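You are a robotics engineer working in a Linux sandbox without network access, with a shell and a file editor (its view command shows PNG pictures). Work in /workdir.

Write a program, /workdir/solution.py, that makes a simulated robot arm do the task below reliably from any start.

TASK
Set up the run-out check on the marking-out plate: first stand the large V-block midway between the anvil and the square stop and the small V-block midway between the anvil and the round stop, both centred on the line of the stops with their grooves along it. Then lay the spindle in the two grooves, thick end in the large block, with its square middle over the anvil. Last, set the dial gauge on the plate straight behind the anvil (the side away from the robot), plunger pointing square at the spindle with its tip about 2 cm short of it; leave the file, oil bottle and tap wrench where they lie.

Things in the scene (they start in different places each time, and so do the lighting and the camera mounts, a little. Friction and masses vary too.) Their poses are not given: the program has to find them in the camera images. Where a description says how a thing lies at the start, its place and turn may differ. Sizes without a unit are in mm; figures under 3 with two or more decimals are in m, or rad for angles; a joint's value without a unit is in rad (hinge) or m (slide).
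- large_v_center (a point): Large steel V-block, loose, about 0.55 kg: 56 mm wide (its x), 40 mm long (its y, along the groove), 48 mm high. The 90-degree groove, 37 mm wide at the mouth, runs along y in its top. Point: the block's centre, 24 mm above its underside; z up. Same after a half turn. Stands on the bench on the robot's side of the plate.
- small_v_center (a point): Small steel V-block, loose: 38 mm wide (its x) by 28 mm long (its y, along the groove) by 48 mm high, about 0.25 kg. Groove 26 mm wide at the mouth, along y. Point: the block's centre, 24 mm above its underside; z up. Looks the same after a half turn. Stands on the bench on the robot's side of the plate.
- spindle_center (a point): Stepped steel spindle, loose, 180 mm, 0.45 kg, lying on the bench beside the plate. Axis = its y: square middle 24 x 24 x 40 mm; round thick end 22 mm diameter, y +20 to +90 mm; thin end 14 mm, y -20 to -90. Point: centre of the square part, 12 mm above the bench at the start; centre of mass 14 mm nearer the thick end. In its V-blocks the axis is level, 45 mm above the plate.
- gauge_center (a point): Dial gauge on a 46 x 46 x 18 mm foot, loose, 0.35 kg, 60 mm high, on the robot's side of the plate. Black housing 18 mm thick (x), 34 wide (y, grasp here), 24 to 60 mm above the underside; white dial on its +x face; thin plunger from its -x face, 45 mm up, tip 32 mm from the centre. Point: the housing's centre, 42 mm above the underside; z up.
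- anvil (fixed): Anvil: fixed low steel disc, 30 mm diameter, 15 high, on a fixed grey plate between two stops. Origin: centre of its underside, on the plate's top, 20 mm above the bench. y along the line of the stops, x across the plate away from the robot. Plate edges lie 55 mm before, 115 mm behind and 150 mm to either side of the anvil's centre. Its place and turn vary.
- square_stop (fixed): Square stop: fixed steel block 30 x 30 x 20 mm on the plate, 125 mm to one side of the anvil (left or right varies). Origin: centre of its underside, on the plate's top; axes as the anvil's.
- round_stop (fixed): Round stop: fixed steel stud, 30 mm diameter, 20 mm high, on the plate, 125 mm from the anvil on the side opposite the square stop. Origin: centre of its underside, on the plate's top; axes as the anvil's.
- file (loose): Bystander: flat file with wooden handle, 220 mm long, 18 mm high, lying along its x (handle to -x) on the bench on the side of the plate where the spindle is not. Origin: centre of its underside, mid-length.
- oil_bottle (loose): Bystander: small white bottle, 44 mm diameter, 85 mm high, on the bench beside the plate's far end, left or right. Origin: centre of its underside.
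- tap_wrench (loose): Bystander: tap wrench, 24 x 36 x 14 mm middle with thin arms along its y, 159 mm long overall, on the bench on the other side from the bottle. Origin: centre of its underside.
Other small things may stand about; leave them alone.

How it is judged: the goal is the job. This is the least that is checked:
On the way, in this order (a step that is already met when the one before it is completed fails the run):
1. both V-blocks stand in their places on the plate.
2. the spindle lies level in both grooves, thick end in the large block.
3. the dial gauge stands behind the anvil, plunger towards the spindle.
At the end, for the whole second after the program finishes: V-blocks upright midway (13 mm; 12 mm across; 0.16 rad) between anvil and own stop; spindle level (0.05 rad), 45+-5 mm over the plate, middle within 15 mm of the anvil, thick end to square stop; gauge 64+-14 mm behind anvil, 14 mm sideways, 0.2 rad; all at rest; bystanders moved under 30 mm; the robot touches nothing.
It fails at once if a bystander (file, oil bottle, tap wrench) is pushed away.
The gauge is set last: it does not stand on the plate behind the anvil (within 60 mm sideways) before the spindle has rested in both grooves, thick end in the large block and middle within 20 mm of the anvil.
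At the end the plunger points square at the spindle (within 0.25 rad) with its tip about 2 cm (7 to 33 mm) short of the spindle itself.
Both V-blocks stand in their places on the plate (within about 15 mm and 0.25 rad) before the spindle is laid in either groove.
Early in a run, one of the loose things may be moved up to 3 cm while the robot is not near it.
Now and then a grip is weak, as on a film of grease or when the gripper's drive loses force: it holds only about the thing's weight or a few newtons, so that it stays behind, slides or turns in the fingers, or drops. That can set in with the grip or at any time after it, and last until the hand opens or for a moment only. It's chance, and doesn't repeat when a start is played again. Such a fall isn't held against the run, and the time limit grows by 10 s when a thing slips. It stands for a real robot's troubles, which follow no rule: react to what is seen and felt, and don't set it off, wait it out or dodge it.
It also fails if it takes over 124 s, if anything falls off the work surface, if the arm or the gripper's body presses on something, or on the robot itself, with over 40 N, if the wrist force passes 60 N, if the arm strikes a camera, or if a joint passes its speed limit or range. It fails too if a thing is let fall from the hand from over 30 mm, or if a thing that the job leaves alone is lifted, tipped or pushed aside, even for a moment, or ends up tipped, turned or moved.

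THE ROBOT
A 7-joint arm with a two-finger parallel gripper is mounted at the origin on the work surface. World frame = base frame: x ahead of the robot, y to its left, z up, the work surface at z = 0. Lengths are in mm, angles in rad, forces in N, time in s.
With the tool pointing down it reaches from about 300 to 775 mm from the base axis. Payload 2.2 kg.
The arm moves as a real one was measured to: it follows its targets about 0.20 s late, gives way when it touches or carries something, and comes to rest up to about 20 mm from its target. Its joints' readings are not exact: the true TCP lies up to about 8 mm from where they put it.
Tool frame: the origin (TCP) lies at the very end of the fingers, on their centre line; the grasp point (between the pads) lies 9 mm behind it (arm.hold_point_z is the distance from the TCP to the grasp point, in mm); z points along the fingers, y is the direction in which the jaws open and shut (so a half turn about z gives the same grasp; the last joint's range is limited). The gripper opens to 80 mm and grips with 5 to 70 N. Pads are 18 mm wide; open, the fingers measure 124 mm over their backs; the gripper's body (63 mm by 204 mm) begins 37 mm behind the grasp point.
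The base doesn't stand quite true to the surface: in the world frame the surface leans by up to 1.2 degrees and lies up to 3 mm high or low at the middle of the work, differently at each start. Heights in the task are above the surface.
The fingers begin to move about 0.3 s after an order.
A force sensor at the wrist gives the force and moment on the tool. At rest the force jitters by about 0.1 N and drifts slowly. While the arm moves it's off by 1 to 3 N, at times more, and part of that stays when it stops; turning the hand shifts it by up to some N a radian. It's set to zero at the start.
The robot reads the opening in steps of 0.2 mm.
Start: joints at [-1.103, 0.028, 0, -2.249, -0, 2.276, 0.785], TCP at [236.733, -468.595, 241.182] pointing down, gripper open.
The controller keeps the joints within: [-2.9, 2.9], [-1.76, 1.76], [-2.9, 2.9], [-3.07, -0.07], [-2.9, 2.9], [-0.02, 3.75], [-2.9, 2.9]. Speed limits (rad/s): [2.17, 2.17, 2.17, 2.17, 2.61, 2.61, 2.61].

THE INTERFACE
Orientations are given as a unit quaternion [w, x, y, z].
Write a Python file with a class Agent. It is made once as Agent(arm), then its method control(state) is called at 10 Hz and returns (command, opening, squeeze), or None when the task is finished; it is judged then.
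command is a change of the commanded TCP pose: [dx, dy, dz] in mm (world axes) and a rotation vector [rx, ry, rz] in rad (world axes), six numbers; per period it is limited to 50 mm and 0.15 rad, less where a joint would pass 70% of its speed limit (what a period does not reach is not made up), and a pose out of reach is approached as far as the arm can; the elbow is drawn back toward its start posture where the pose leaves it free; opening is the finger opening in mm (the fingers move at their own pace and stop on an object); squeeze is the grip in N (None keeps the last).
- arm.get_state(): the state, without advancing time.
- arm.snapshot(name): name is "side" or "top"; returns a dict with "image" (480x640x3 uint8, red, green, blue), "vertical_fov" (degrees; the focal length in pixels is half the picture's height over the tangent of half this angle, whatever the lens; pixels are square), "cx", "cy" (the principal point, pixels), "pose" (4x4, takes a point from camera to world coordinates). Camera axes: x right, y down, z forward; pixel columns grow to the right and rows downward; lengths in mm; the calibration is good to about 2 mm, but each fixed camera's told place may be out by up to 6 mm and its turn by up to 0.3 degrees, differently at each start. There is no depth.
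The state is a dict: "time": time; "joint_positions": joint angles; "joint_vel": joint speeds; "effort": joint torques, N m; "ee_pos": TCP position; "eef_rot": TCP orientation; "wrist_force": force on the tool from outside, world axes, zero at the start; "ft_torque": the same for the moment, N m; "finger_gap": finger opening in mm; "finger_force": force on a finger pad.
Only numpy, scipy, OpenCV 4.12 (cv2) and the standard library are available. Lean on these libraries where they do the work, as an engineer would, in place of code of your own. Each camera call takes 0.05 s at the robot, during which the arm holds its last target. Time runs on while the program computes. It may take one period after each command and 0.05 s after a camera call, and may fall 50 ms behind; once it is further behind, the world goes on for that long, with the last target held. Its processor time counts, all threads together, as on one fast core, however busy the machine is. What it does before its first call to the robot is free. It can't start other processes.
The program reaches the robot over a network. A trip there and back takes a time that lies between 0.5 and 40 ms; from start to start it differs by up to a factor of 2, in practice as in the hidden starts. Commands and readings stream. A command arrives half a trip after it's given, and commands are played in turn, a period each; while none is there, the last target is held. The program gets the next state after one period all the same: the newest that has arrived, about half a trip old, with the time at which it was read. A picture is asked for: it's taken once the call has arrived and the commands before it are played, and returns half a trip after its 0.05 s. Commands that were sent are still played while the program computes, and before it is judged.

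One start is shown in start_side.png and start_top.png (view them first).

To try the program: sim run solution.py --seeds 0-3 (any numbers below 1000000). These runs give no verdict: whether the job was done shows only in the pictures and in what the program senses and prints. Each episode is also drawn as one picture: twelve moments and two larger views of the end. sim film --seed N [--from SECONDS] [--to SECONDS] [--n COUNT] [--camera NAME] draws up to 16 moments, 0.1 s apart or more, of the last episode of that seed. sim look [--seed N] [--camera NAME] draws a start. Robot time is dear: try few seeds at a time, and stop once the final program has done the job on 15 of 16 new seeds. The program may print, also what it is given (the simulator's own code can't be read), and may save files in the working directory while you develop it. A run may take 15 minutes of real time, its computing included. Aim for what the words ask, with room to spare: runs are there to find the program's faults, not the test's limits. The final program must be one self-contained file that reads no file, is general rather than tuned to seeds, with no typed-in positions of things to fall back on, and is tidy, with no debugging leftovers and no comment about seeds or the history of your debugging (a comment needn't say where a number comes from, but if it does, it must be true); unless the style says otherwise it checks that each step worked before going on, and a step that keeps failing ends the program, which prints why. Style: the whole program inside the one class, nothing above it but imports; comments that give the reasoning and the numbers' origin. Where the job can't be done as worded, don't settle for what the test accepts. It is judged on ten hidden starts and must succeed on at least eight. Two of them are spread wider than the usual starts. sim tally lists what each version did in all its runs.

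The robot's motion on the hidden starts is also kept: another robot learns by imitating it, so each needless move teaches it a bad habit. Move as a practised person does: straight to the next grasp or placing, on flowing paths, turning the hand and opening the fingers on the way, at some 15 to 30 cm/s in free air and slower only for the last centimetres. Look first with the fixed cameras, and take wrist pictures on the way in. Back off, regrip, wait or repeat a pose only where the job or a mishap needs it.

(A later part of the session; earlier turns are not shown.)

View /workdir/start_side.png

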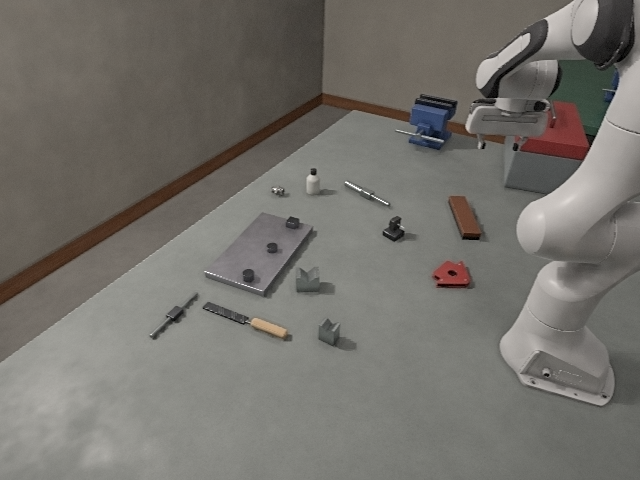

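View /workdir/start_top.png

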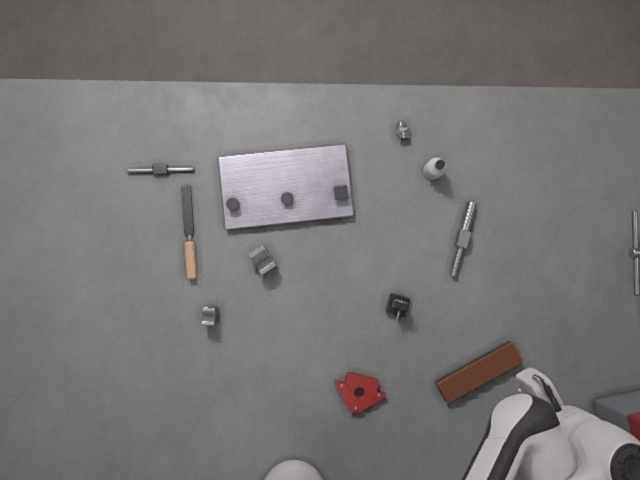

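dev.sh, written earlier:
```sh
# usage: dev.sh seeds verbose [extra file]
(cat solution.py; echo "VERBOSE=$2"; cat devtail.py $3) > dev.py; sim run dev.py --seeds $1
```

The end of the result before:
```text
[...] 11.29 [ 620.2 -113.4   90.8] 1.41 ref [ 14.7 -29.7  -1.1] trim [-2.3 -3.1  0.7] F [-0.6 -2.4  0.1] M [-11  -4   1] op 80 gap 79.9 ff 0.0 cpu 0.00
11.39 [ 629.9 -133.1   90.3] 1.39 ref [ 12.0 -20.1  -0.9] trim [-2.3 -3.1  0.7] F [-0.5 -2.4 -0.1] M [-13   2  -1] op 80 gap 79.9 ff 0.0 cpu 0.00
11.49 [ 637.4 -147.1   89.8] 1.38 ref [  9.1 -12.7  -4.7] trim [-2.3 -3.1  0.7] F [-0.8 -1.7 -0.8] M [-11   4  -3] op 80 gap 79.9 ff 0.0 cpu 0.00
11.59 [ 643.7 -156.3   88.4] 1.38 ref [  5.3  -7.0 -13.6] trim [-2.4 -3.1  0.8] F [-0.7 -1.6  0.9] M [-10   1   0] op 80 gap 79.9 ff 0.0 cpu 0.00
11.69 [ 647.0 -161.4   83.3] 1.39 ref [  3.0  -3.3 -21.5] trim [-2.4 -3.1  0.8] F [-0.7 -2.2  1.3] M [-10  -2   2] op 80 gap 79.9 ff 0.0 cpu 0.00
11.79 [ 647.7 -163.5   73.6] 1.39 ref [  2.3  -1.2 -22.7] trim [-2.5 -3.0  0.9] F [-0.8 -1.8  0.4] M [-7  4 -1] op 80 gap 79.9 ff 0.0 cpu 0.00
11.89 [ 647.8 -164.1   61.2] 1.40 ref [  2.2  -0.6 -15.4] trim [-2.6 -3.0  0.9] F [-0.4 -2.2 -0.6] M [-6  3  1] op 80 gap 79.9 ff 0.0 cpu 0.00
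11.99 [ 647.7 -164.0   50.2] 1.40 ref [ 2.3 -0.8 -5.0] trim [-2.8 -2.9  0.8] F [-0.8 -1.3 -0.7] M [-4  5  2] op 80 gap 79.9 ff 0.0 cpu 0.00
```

```bash
cd /workdir; python3 - <<'E'
s=open('devtail.py').read()
s=s.replace("s.log.append((st,s.pose.copy(),s.reference(),s.trim.copy(),s.opening,t))","s.log.append((st,s.pose.copy(),s.reference(),s.trim.copy(),s.opening,t))")
s=s.replace("    def err(s,n):",'''    def command(s):
        r=super().command(); s.track.append((s.state['time'],s.reported.copy(),s.aims[-1][1].copy(),s.wanted.copy(),s.state['finger_force'],s.trim_gain.copy(),s.state['wrist_force'])); return r
    def measure_hand(s,top,side):
        super().measure_hand(top,side); s.hands.append((len(s.shots)-2,top.hand,top.fix,side.hand,side.fix,s.state['finger_gap'],s.side_fix.copy(),s.hand_fixes[-1] if s.hand_fixes else None))
    def err(s,n):''').replace("s.cpu=0","s.track=[]; s.hands=[]").replace("{n:vars(t) for n,t in s.things.items()})","dict(track=s.track,hands=s.hands))")
open('devtail.py','w').write(s)
s=open('solution.py').read()
s=s.replace("off < (8, 9, 6)","off < (10, 11, 6)")
open('solution.py','w').write(s)
E
bash dev.sh 1-3 1 | cut -c1-260
```

View /workdir/pics/film_45_0.png

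```text
seed 1: ran (49.23 s, 10.99 s of it while the program computed)
  peaks (forces smoothed over 0.04 s; joint_speed as a share of its limit): {'wrist_N': 11.67, 'joint_speed': 0.6}
  printed:
    large: it slipped out of the fingers; looking again.
    small: it slipped out of the fingers; looking again.
    gauge: an earlier step needs another look; looking again.
    Stopped: small cannot be found again.
    LOG 6 slow steps [(0.0, 1.13), (19.9, 4.83), (42.3, 7.01)]
    0.1 survey {'plate': ([654.0, 111.0], 0.18), 'spindle': ([580.0, 389.0], -1.34), 'large': ([369.0, -237.0], 0.25), 'gauge': ([523.0, 97.0], -0.32), 'bottle': ([737.0, -374.0], -0.02), 'small': ([375.0, 210.0], 0.36)} [-16.4   4.1]
    0.1  grip large (0, -1, 0) 80.0 room 26 [-1.32, 0.0, 0.0] [-1.4, 0.0, 0.0]
    0.1 travel up 0 0.1s over 0.0-1.6 down -209 0.6-2.1
    2.1 look at [ 310. -330.  231.] v [159. 271. -59.] fix [0.5 9. ] [-2.8] {'disc': ('t', 0.84), 'pads': (0.47, array([-1. , -2. , -2.8])), 'spindle': ('ts', 0.47), 'large': ('ts', 0.52), 'gauge': ('ts', 0.41), 'bottle': ('ts', 0.71), 'small': ('ts', 0.53)}
    2.1 ! moved gauge [-4.5  2.   0. ] ('ts', 0.41)
    2.1  grip large (0, -1, 0) 80.0 room 26 [-1.32, 0.0, 0.0] [-1.4, 0.0, 0.0]
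    3.8 look at [ 368. -239.   32.] v [-0. -1. -1.] fix [-0.5  8.5] [-0.7] {'disc': ('t', 0.91), 'pads': (0.5, array([-1. ,  0. ,  2.1])), 'spindle': ('ts', 0.46), 'gauge': ('ts', 0.41), 'bottle': ('ts', 0.73), 'small': ('ts', 0.54)}
    4.2 held large gap 55.7 off [-0.4 -0.7  2.4]
    4.2 travel up 58 0.6s over 0.1-3.0 down -30 2.5-3.1
    5.2 ! it slipped out of the fingers [-248.2 -368.9   34.5] gap 40.7
    5.2 ! letgo large it slipped out of the fingers
    6.2 travel up 67 0.6s over 0.1-1.0 down 0 0.9-1.0
    7.7 look at [ 333. -317.  151.] v [ 4. -3.  1.] fix [-0.2  8.7] [-1.8] {'disc': ('t', 0.89), 'pads': (0.55, array([0., 2., 0.])), 'spindle': ('ts', 0.46), 'gauge': ('ts', 0.41), 'bottle': ('ts', 0.72), 'small': ('ts', 0.53)}
    7.7 ! lost large None
    7.7 ! found large 0.54 [ 378.4 -169.5   27.4] up [0.0, 0.0, 1.0]
    7.9  grip large (0, -1, 0) 80.0 room 26 [-1.5, 0.0, 0.0] [-1.4, 0.0, 0.0]
    7.9 travel up 0 0.1s over 0.0-0.9 down -121 0.4-1.4
    8.3 look at [ 337. -309.  149.] v [ 19.  74. -17.] fix [-0.7  7.8] [-2.5] {'disc': ('t', 0.87), 'pads': (0.54, array([ 0. ,  1. , -0.7])), 'spindle': ('ts', 0.47), 'large': ('ts', 0.53), 'gauge': ('ts', 0.41), 'bottle': ('ts', 0.72), 'small': ('ts', 0.53)}
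    8.3  grip large (0, -1, 0) 80.0 room 26 [-1.5, 0.0, 0.0] [-1.4, 0.0, 0.0]
    9.8 look at [ 380. -169.   29.] v [ 1.  1. -0.] fix [-0.9  9.5] [-2.1] {'disc': ('t', 0.92), 'pads': (0.48, array([-2.,  0., -0.])), 'spindle': ('ts', 0.46), 'gauge': ('ts', 0.41), 'bottle': ('ts', 0.72), 'small': ('ts', 0.53)}
    10.2 held large gap 55.7 off [ 2.   0.3 -0.6]
    10.2 travel up 74 0.6s over 0.1-2.6 down -50 2.1-2.7
    13.7 down [ 1.4 -1.7 -1.6] gap 55.7
    14.0 look at [644. 172.  44.] v [ 2. -1.  0.] fix [-3.  10.4] [] {'disc': ('t', 0.89), 'pads': (0.29, array([ 0. , -2. , -2.8])), 'spindle': ('ts', 0.48), 'gauge': ('ts', 0.41), 'bottle': ('t', 0.79), 'small': ('s', 0.53)}
    14.1  grip small (0, -1, 0) 62 room 26 [-1.23, 0.0, 0.0] [-1.4, 0.0, 0.0]
    14.1 travel up 50 0.5s over 0.2-1.8 down -63 1.2-2.0
    15.3 look at [492. 192.  94.] v [-328.   40.   18.] fix [-3.4 10.1] [-1.4] {'disc': ('t', 0.92), 'pads': (0.37, array([-2. , -2. ,  0.7])), 'spindle': ('ts', 0.46), 'large': ('ts', 0.36), 'gauge': ('t', 0.43), 'bottle': ('t', 0.78), 'small': ('s', 0.5)}
    15.3 ! moved large [-6.8 -1.7  0. ] ('ts', 0.36)
    15.3 ! moved gauge [ 4.5 -2.   0. ] ('t', 0.43)
    15.3  grip small (0, -1, 0) 62 room 26 [-1.23, 0.0, 0.0] [-1.4, 0.0, 0.0]
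    16.7 look at [374. 212.  33.] v [-1.  1. -0.] fix [-3.  10.6] [3.] {'disc': ('t', 0.89), 'pads': (0.4, array([-2. , -2. ,  4.9])), 'spindle': ('ts', 0.47), 'large': ('ts', 0.43), 'gauge': ('ts', 0.26), 'bottle': ('ts', 0.72)}
    16.7 ! lost gauge ('ts', 0.26)
    17.1 held small gap 37.7 off [0.5 1.  2. ]
    17.1 travel up 55 0.6s over 0.1-2.0 down -30 1.6-2.1
    17.6 ! it slipped out of the fingers [-286.4  159.2    9.8] gap 27.5
    17.6 ! letgo small it slipped out of the fingers
    18.4 travel up 93 0.7s over 0.2-1.0 down 0 0.9-1.0
    19.9 look at [258. 205. 149.] v [-0.  0. -0.] fix [-3.3  8.5] [4.5] {'disc': ('t', 0.8), 'pads': (0.51, array([-2. ,  0. ,  6.3])), 'spindle': ('ts', 0.47), 'large': ('ts', 0.41), 'bottle': ('ts', 0.72)}
    19.9 ! lost gauge None
    19.9 ! lost small None
    19.9 ! found gauge 0.41 [518.6  98.8  32.2] up [0.0, 0.0, 1.0]
    19.9 ! found small 0.53 [370.6 209.6  29.1] up [0.0, 0.0, 1.0]
    24.1  grip small (0, -1, 0) 62 room 26 [-1.24, 0.0, 0.0] [-1.4, 0.0, 0.0]
    24.1 travel up 0 0.1s over 0.0-0.8 down -119 0.3-1.3
    24.3 look at [258. 205. 149.] v [5. 4. 4.] fix [-2.6  9.3] [-0.9] {'disc': ('t', 0.82), 'pads': (0.53, array([-2. , -2. ,  0.7])), 'spindle': ('ts', 0.47), 'large': ('ts', 0.41), 'gauge': ('ts', 0.39), 'bottle': ('ts', 0.73), 'small': ('ts', 0.54)}
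    24.3  grip small (0, -1, 0) 62 room 26 [-1.24, 0.0, 0.0] [-1.4, 0.0, 0.0]
    26.5 look at [376. 213.  31.] v [-2. -0. -1.] fix [-2.9 10.2] [2.1] {'disc': ('t', 0.89), 'pads': (0.43, array([-2. , -2. ,  3.5])), 'spindle': ('ts', 0.47), 'large': ('ts', 0.44), 'gauge': ('t', 0.47), 'bottle': ('ts', 0.72)}
    26.9 held small gap 37.7 off [ 5.1  3.6 -0.3]
    26.9 travel up 82 0.7s over 0.1-2.1 down -60 1.4-2.2
    29.7 down [-1.3 -1.5  1. ] gap 37.7
    30.0 look at [664.  50.  46.] v [0. 0. 0.] fix [-3.   9.9] [] {'disc': ('t', 0.93), 'pads': (0.32, array([-2. ,  0. , -1.4])), 'spindle': ('ts', 0.47), 'large': ('s', 0.34), 'gauge': ('s', 0.42), 'bottle': ('t', 0.79)}
    30.1  grip spindle (0, 1, 0) 48 room 20 [0.23, 0.0, 0.0] [1.8, 0.0, 0.0]
    30.1 travel up 40 0.5s over 0.1-2.5 down -78 1.8-2.6
    31.7 look at [616. 251.  88.] v [-60. 266.  12.] fix [-3.4 10.1] [-0.4] {'disc': ('t', 0.87), 'pads': (0.44, array([-2. , -2. ,  0.7])), 'spindle': ('s', 0.45), 'gauge': ('ts', 0.41), 'bottle': ('t', 0.79), 'small': ('t', 0.42)}
    31.7 ! moved small [-1.5  4.   0. ] ('t', 0.42)
    31.7  grip spindle (0, 1, 0) 48 room 20 [0.23, 0.0, 0.0] [1.8, 0.0, 0.0]
    33.4 look at [591. 393.   9.] v [-2.  4. -2.] fix [-2.8 11.5] [] {'disc': ('t', 0.84), 'large': ('t', 0.47), 'gauge': ('t', 0.39), 'bottle': ('ts', 0.44), 'small': ('t', 0.55)}
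    33.4 ! moved gauge [ 4.8 -2.   0. ] ('t', 0.39)
    33.4 ! moved small [-4.5 -0.9  0. ] ('t', 0.55)
    33.8 held spindle gap 23.8 off [ 2.4  1.  -0. ]
    33.8 travel up 89 0.7s over 0.1-2.4 down -30 1.9-2.5
    36.8 down [-1.6  0.3  1.5] gap 23.8
    37.1 look at [646. 123.  61.] v [ 1. -0.  0.] fix [-2.9 10.1] [] {'disc': ('t', 0.93), 'pads': (0.35, array([-2. , -2. ,  0.7])), 'gauge': ('s', 0.43), 'bottle': ('t', 0.79)}
    37.2  grip gauge (0, 1, 0) 58 room 22 [2.81, 0.0, 0.0] [3.32, 0.0, 0.0]
    37.2 travel up 40 0.5s over 0.1-1.5 down -66 1.0-1.7
    37.4 look at [646. 122.  60.] v [1. 3. 5.] fix [-2.9 10.1] [] {'disc': ('t', 0.92), 'pads': (0.35, array([-2., -2., -0.])), 'gauge': ('s', 0.4), 'bottle': ('t', 0.79)}
    37.4 ! moved gauge [-4.5  3.   0. ] ('s', 0.4)
    37.4  grip gauge (0, 1, 0) 58 room 26 [2.85, 0.0, 0.0] [3.32, 0.0, 0.0]
    39.9 look at [519.  99.  36.] v [ 0.  0. -1.] fix [-2.8 10. ] [] {'disc': ('t', 0.94), 'pads': (0.27, array([-2., -2., -0.])), 'spindle': ('ts', 0.42), 'bottle': ('t', 0.78)}
    39.9 ! moved spindle [-7.  11.4  0. ] ('ts', 0.42)
    40.3 ! letgo gauge an earlier step needs another look
    40.7 travel up 116 0.8s over 0.3-1.1 down 0 1.0-1.1
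    42.4 look at [395.  97. 153.] v [3. 4. 1.] fix [-2.2  9.3] [] {'disc': ('t', 0.89), 'pads': (0.3, array([-2. , -1. , -2.8])), 'spindle': ('ts', 0.38), 'large': ('ts', 0.33), 'bottle': ('ts', 0.73), 'small': ('ts', 0.28)}
    42.4 ! moved large [-7.3 -1.1  0. ] ('ts', 0.33)
    42.4 ! lost gauge None
    42.4 ! lost small ('ts', 0.28)
    42.4 ! found gauge 0.41 [518.6  99.8  32.2] up [0.0, 0.0, 1.0]
    42.4 ! found small 0.27 [646.8  42.   54.8] up [-0.04, 0.19, -0.98]
    END large [-15.7  -2.3] 0.05 | small [-6.9  2.8] 0.03 | spindle [-11.9  12.6] 0.07 | gauge [-199.7   12.7] -0.44
seed 2: ran (12.78 s, 2.54 s of it while the program computed)
  peaks (forces smoothed over 0.04 s; joint_speed as a share of its limit): {'wrist_N': 13.81, 'joint_speed': 0.5}
  printed:
    Stopped: large cannot be found again.
    LOG 4 slow steps [(0.0, 1.1), (9.7, 2.57)]
    0.1 survey {'plate': ([702.0, -68.0], -0.17), 'spindle': ([617.0, -361.0], -1.36), 'large': ([569.0, -127.0], 0.18), 'gauge': ([414.0, 188.0], -0.35), 'small': ([443.0, 112.0], 3.01)} [2.6 7.3]
    0.1  grip large (0, -1, 0) 80.0 room 12 [-1.39, 0.0, 0.0] [-1.74, 0.0, 0.0]
    0.1 travel up 0 0.1s over 0.0-2.8 down -213 1.5-3.0
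    2.7 look at [ 478. -222.  233.] v [205. 189. -72.] fix [6. 2.] [1.4] {'disc': ('t', 0.91), 'pads': (0.56, array([-1. ,  2. ,  1.4])), 'spindle': ('ts', 0.43), 'large': ('ts', 0.44), 'gauge': ('ts', 0.42), 'small': ('ts', 0.44)}
    2.7 ! moved spindle [10.5 26.8  0. ] ('ts', 0.43)
    2.7  grip large (0, -1, 0) 80.0 room 11 [-1.37, 0.0, 0.0] [-1.74, 0.0, 0.0]
    4.3 look at [ 574. -129.   28.] v [ 2. -1. -0.] fix [8.1 3. ] [] {'disc': ('t', 0.89), 'pads': (0.34, array([ 0.,  0., -0.])), 'spindle': ('t', 0.56), 'gauge': ('ts', 0.4), 'small': ('ts', 0.44)}
    4.7 held large gap 55.9 off [ 3.9 -1.   2. ]
    4.7 travel up 40 0.5s over 0.1-0.9 down -10 0.6-0.9
    6.4 down [ 0.4 -1.4  0.5] gap 55.9
    6.7 look at [ 691. -133.   48.] v [ 1. -0.  0.] fix [7.5 3. ] [] {'disc': ('t', 0.91), 'pads': (0.23, array([-2. , -2. , -4.2])), 'spindle': ('ts', 0.43), 'gauge': ('ts', 0.41), 'small': ('ts', 0.44)}
    6.8  grip small (0, 1, 1) 62 room 26 [-1.7, 0.0, 0.0] [-1.74, 0.0, 0.0]
    6.8 travel up 40 0.5s over 0.1-2.2 down -61 1.7-2.4
    8.3 look at [531.  25.  88.] v [-241.  214.   12.] fix [7.8 2.9] [3.5] {'disc': ('t', 0.93), 'pads': (0.43, array([-2. ,  1. ,  2.1])), 'spindle': ('t', 0.57), 'large': ('t', 0.3), 'gauge': ('ts', 0.41), 'small': ('s', 0.44)}
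    8.3 ! lost large ('t', 0.3)
    8.3 travel up 62 0.6s over 0.2-0.8 down 0 0.7-0.9
    9.7 look at [429.   2. 151.] v [0. 1. 0.] fix [7.2 2.9] [-0.4] {'disc': ('t', 0.85), 'pads': (0.42, array([-2. , -1. , -2.8])), 'spindle': ('t', 0.57), 'gauge': ('ts', 0.4), 'small': ('ts', 0.43)}
    9.7 ! lost large None
    9.7 ! found large 0.27 [ 689.2 -133.4   43.5] up [0.0, 0.0, 1.0]
    END large [ 0.6 -1.3] 0.00 | small [-283.4   71. ] 0.04 | spindle [ -28.4 -275.7] -1.19 | gauge [-390.5  205. ] -0.13
seed 3: ran (25.02 s, 1.94 s of it while the program computed)
  peaks (forces smoothed over 0.04 s; joint_speed as a share of its limit): {'wrist_N': 15.31, 'joint_speed': 0.52}
  printed:
    spindle: it touched down 7 mm too high; looking again.
    Stopped: spindle cannot be found again.
    LOG 5 slow steps [(0.0, 1.2), (22.6, 1.53)]
    0.1 survey {'plate': ([621.0, 92.0], 0.03), 'spindle': ([414.0, 365.0], -1.77), 'large': ([471.0, 82.0], 2.24), 'gauge': ([445.0, -3.0], -0.43), 'bottle': ([743.0, -313.0], 0.02), 'small': ([500.0, -94.0], 0.57)} [ 9.4 -9.2]
    0.1  grip large (0, -1, 1) 80.0 room 26 [0.67, 0.0, 0.0] [1.6, 0.0, 0.0]
    0.1 travel up 0 0.1s over 0.0-3.5 down -213 2.2-3.7
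    3.4 look at [420. -41. 238.] v [102. 199. -23.] fix [ 2.4 -0.5] [] {'disc': ('t', 0.87), 'spindle': ('ts', 0.45), 'large': ('ts', 0.6), 'gauge': ('ts', 0.47), 'bottle': ('ts', 0.65), 'small': ('ts', 0.53)}
    3.4  grip large (0, -1, 1) 80.0 room 25 [0.67, 0.0, 0.0] [1.6, 0.0, 0.0]
    5.6 look at [473.  81.  26.] v [-0.  2. -1.] fix [ 2.4 -0.5] [] {'disc': ('t', 0.94), 'spindle': ('ts', 0.46), 'gauge': ('t', 0.56), 'bottle': ('t', 0.71), 'small': ('t', 0.46)}
    6.0 held large gap 55.7 off [ 2.1 -0.1  1.2]
    6.0 travel up 41 0.5s over 0.1-1.4 down -10 1.2-1.5
    7.9 down [-3.1  0.5  1.8] gap 55.7
    8.2 look at [622.  32.  49.] v [ 1. -1. -0.] fix [2.9 0. ] [] {'disc': ('t', 0.92), 'pads': (0.16, array([-2. , -2. ,  2.1])), 'spindle': ('ts', 0.45), 'gauge': ('ts', 0.34), 'bottle': ('t', 0.71), 'small': ('ts', 0.39)}
    8.3  grip small (0, 1, 0) 62 room 25 [2.09, 0.0, 0.0] [1.6, 0.0, 0.0]
    8.3 travel up 40 0.5s over 0.2-1.2 down -63 0.8-1.6
    9.0 look at [602.  17.  91.] v [-170. -119.   28.] fix [2.8 0.4] [] {'disc': ('t', 0.93), 'pads': (0.33, array([-2. , -2. ,  2.1])), 'spindle': ('ts', 0.46), 'large': ('s', 0.48), 'gauge': ('ts', 0.36), 'bottle': ('t', 0.71), 'small': ('ts', 0.38)}
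    9.0  grip small (0, 1, 0) 62 room 25 [2.09, 0.0, 0.0] [1.6, 0.0, 0.0]
    10.9 look at [502. -93.  30.] v [-0. -0. -0.] fix [ 2.7 -0.7] [4.2] {'disc': ('t', 0.94), 'pads': (0.5, array([-2. , -2. ,  4.2])), 'spindle': ('ts', 0.45), 'large': ('ts', 0.45), 'gauge': ('s', 0.46), 'bottle': ('ts', 0.61)}
    11.3 held small gap 37.9 off [ 2.  -0.   3.3]
    11.3 travel up 90 0.7s over 0.1-1.7 down -60 1.1-1.8
    13.2 down [-3.7 -1.7  4.9] gap 37.9
    13.5 look at [618. 151.  54.] v [-0.  0. -0.] fix [ 2.1 -0.2] [] {'disc': ('t', 0.87), 'pads': (0.26, array([-2. , -2. , -4.2])), 'spindle': ('ts', 0.45), 'large': ('t', 0.47), 'gauge': ('ts', 0.44), 'bottle': ('t', 0.71)}
    13.6  grip spindle (0, -1, 0) 48 room 17 [2.94, 0.0, 0.0] [1.59, 0.0, 0.0]
    13.6 travel up 40 0.5s over 0.1-2.0 down -92 1.2-2.1
    14.8 look at [515. 257.  93.] v [-192.  204.    7.] fix [1.8 0.3] [] {'disc': ('t', 0.86), 'pads': (0.33, array([ 1. ,  2. , -0.7])), 'spindle': ('s', 0.39), 'large': ('t', 0.49), 'gauge': ('ts', 0.5), 'bottle': ('t', 0.7), 'small': ('t', 0.46)}
    14.8 ! moved small [-6.8 -6.3  0. ] ('t', 0.46)
    14.8  grip small (0, 1, 0) 62 room 25 [1.56, 0.0, 0.0] [1.6, 0.0, 0.0]
    14.8 travel up 0 0.1s over 0.0-1.4 down -48 1.0-1.6
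    15.5 look at [511. 257.  97.] v [ 159. -152.   19.] fix [1.7 0.3] [] {'disc': ('t', 0.85), 'pads': (0.17, array([-2. , -2. , -3.5])), 'spindle': ('s', 0.39), 'large': ('t', 0.5), 'gauge': ('ts', 0.49), 'bottle': ('t', 0.7), 'small': ('t', 0.46)}
    15.5  grip spindle (0, -1, 0) 48 room 18 [2.94, 0.0, 0.0] [1.62, 0.0, 0.0]
    15.5 travel up 0 0.1s over 0.0-1.3 down -92 0.7-1.6
    16.2 look at [509. 262.  91.] v [-140.  165.   -5.] fix [ 1.5 -0.6] [] {'disc': ('t', 0.85), 'pads': (0.28, array([ 2. ,  2. , -1.4])), 'spindle': ('s', 0.4), 'large': ('t', 0.49), 'gauge': ('ts', 0.5), 'bottle': ('t', 0.7), 'small': ('t', 0.46)}
    16.2  grip spindle (0, -1, 0) 48 room 18 [2.94, 0.0, 0.0] [1.62, 0.0, 0.0]
    17.9 look at [423. 362.   2.] v [ 1.  0. -1.] fix [ 1.6 -0.8] [] {'disc': ('t', 0.85), 'pads': (0.18, array([-2. ,  1. , -9.1])), 'large': ('ts', 0.46), 'gauge': ('t', 0.5), 'bottle': ('ts', 0.64), 'small': ('t', 0.45)}
    18.3 held spindle gap 23.8 off [ 0.1 -0.2  0.4]
    18.3 travel up 96 0.7s over 0.1-2.1 down -30 1.7-2.3
    20.6 ! it touched down 7 mm too high [-4.  -1.5  7.4] gap 23.8
    20.6 ! letgo spindle it touched down 7 mm too high
    21.0 travel up 83 0.7s over 0.1-1.0 down 0 0.9-1.0
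    22.6 look at [546. -36. 151.] v [ 5. -6.  1.] fix [2.  0.2] [2.1] {'disc': ('t', 0.94), 'pads': (0.43, array([-2. , -2. , -2.1])), 'large': ('s', 0.32), 'gauge': ('s', 0.49), 'bottle': ('t', 0.71), 'small': ('ts', 0.36)}
    22.6 ! lost spindle None
    22.6 ! moved small [-5.4 -0.1  0. ] ('ts', 0.36)
    22.6 ! found spindle 0.25 [539.6  28.8  43. ] up [0.0, -0.14, 0.99]
    END large [-5.5  3.8] 0.03 | small [-12.8  -7.2] 0.03 | spindle [-10.6  -1.3] 0.04 | gauge [-243.   -90.8] -0.49
seed 1 drawn, picture: /workdir/pics/film_48_1.png
seed 2 drawn, picture: /workdir/pics/film_48_2.png
seed 3 drawn, picture: /workdir/pics/film_48_3.png
3 run
```

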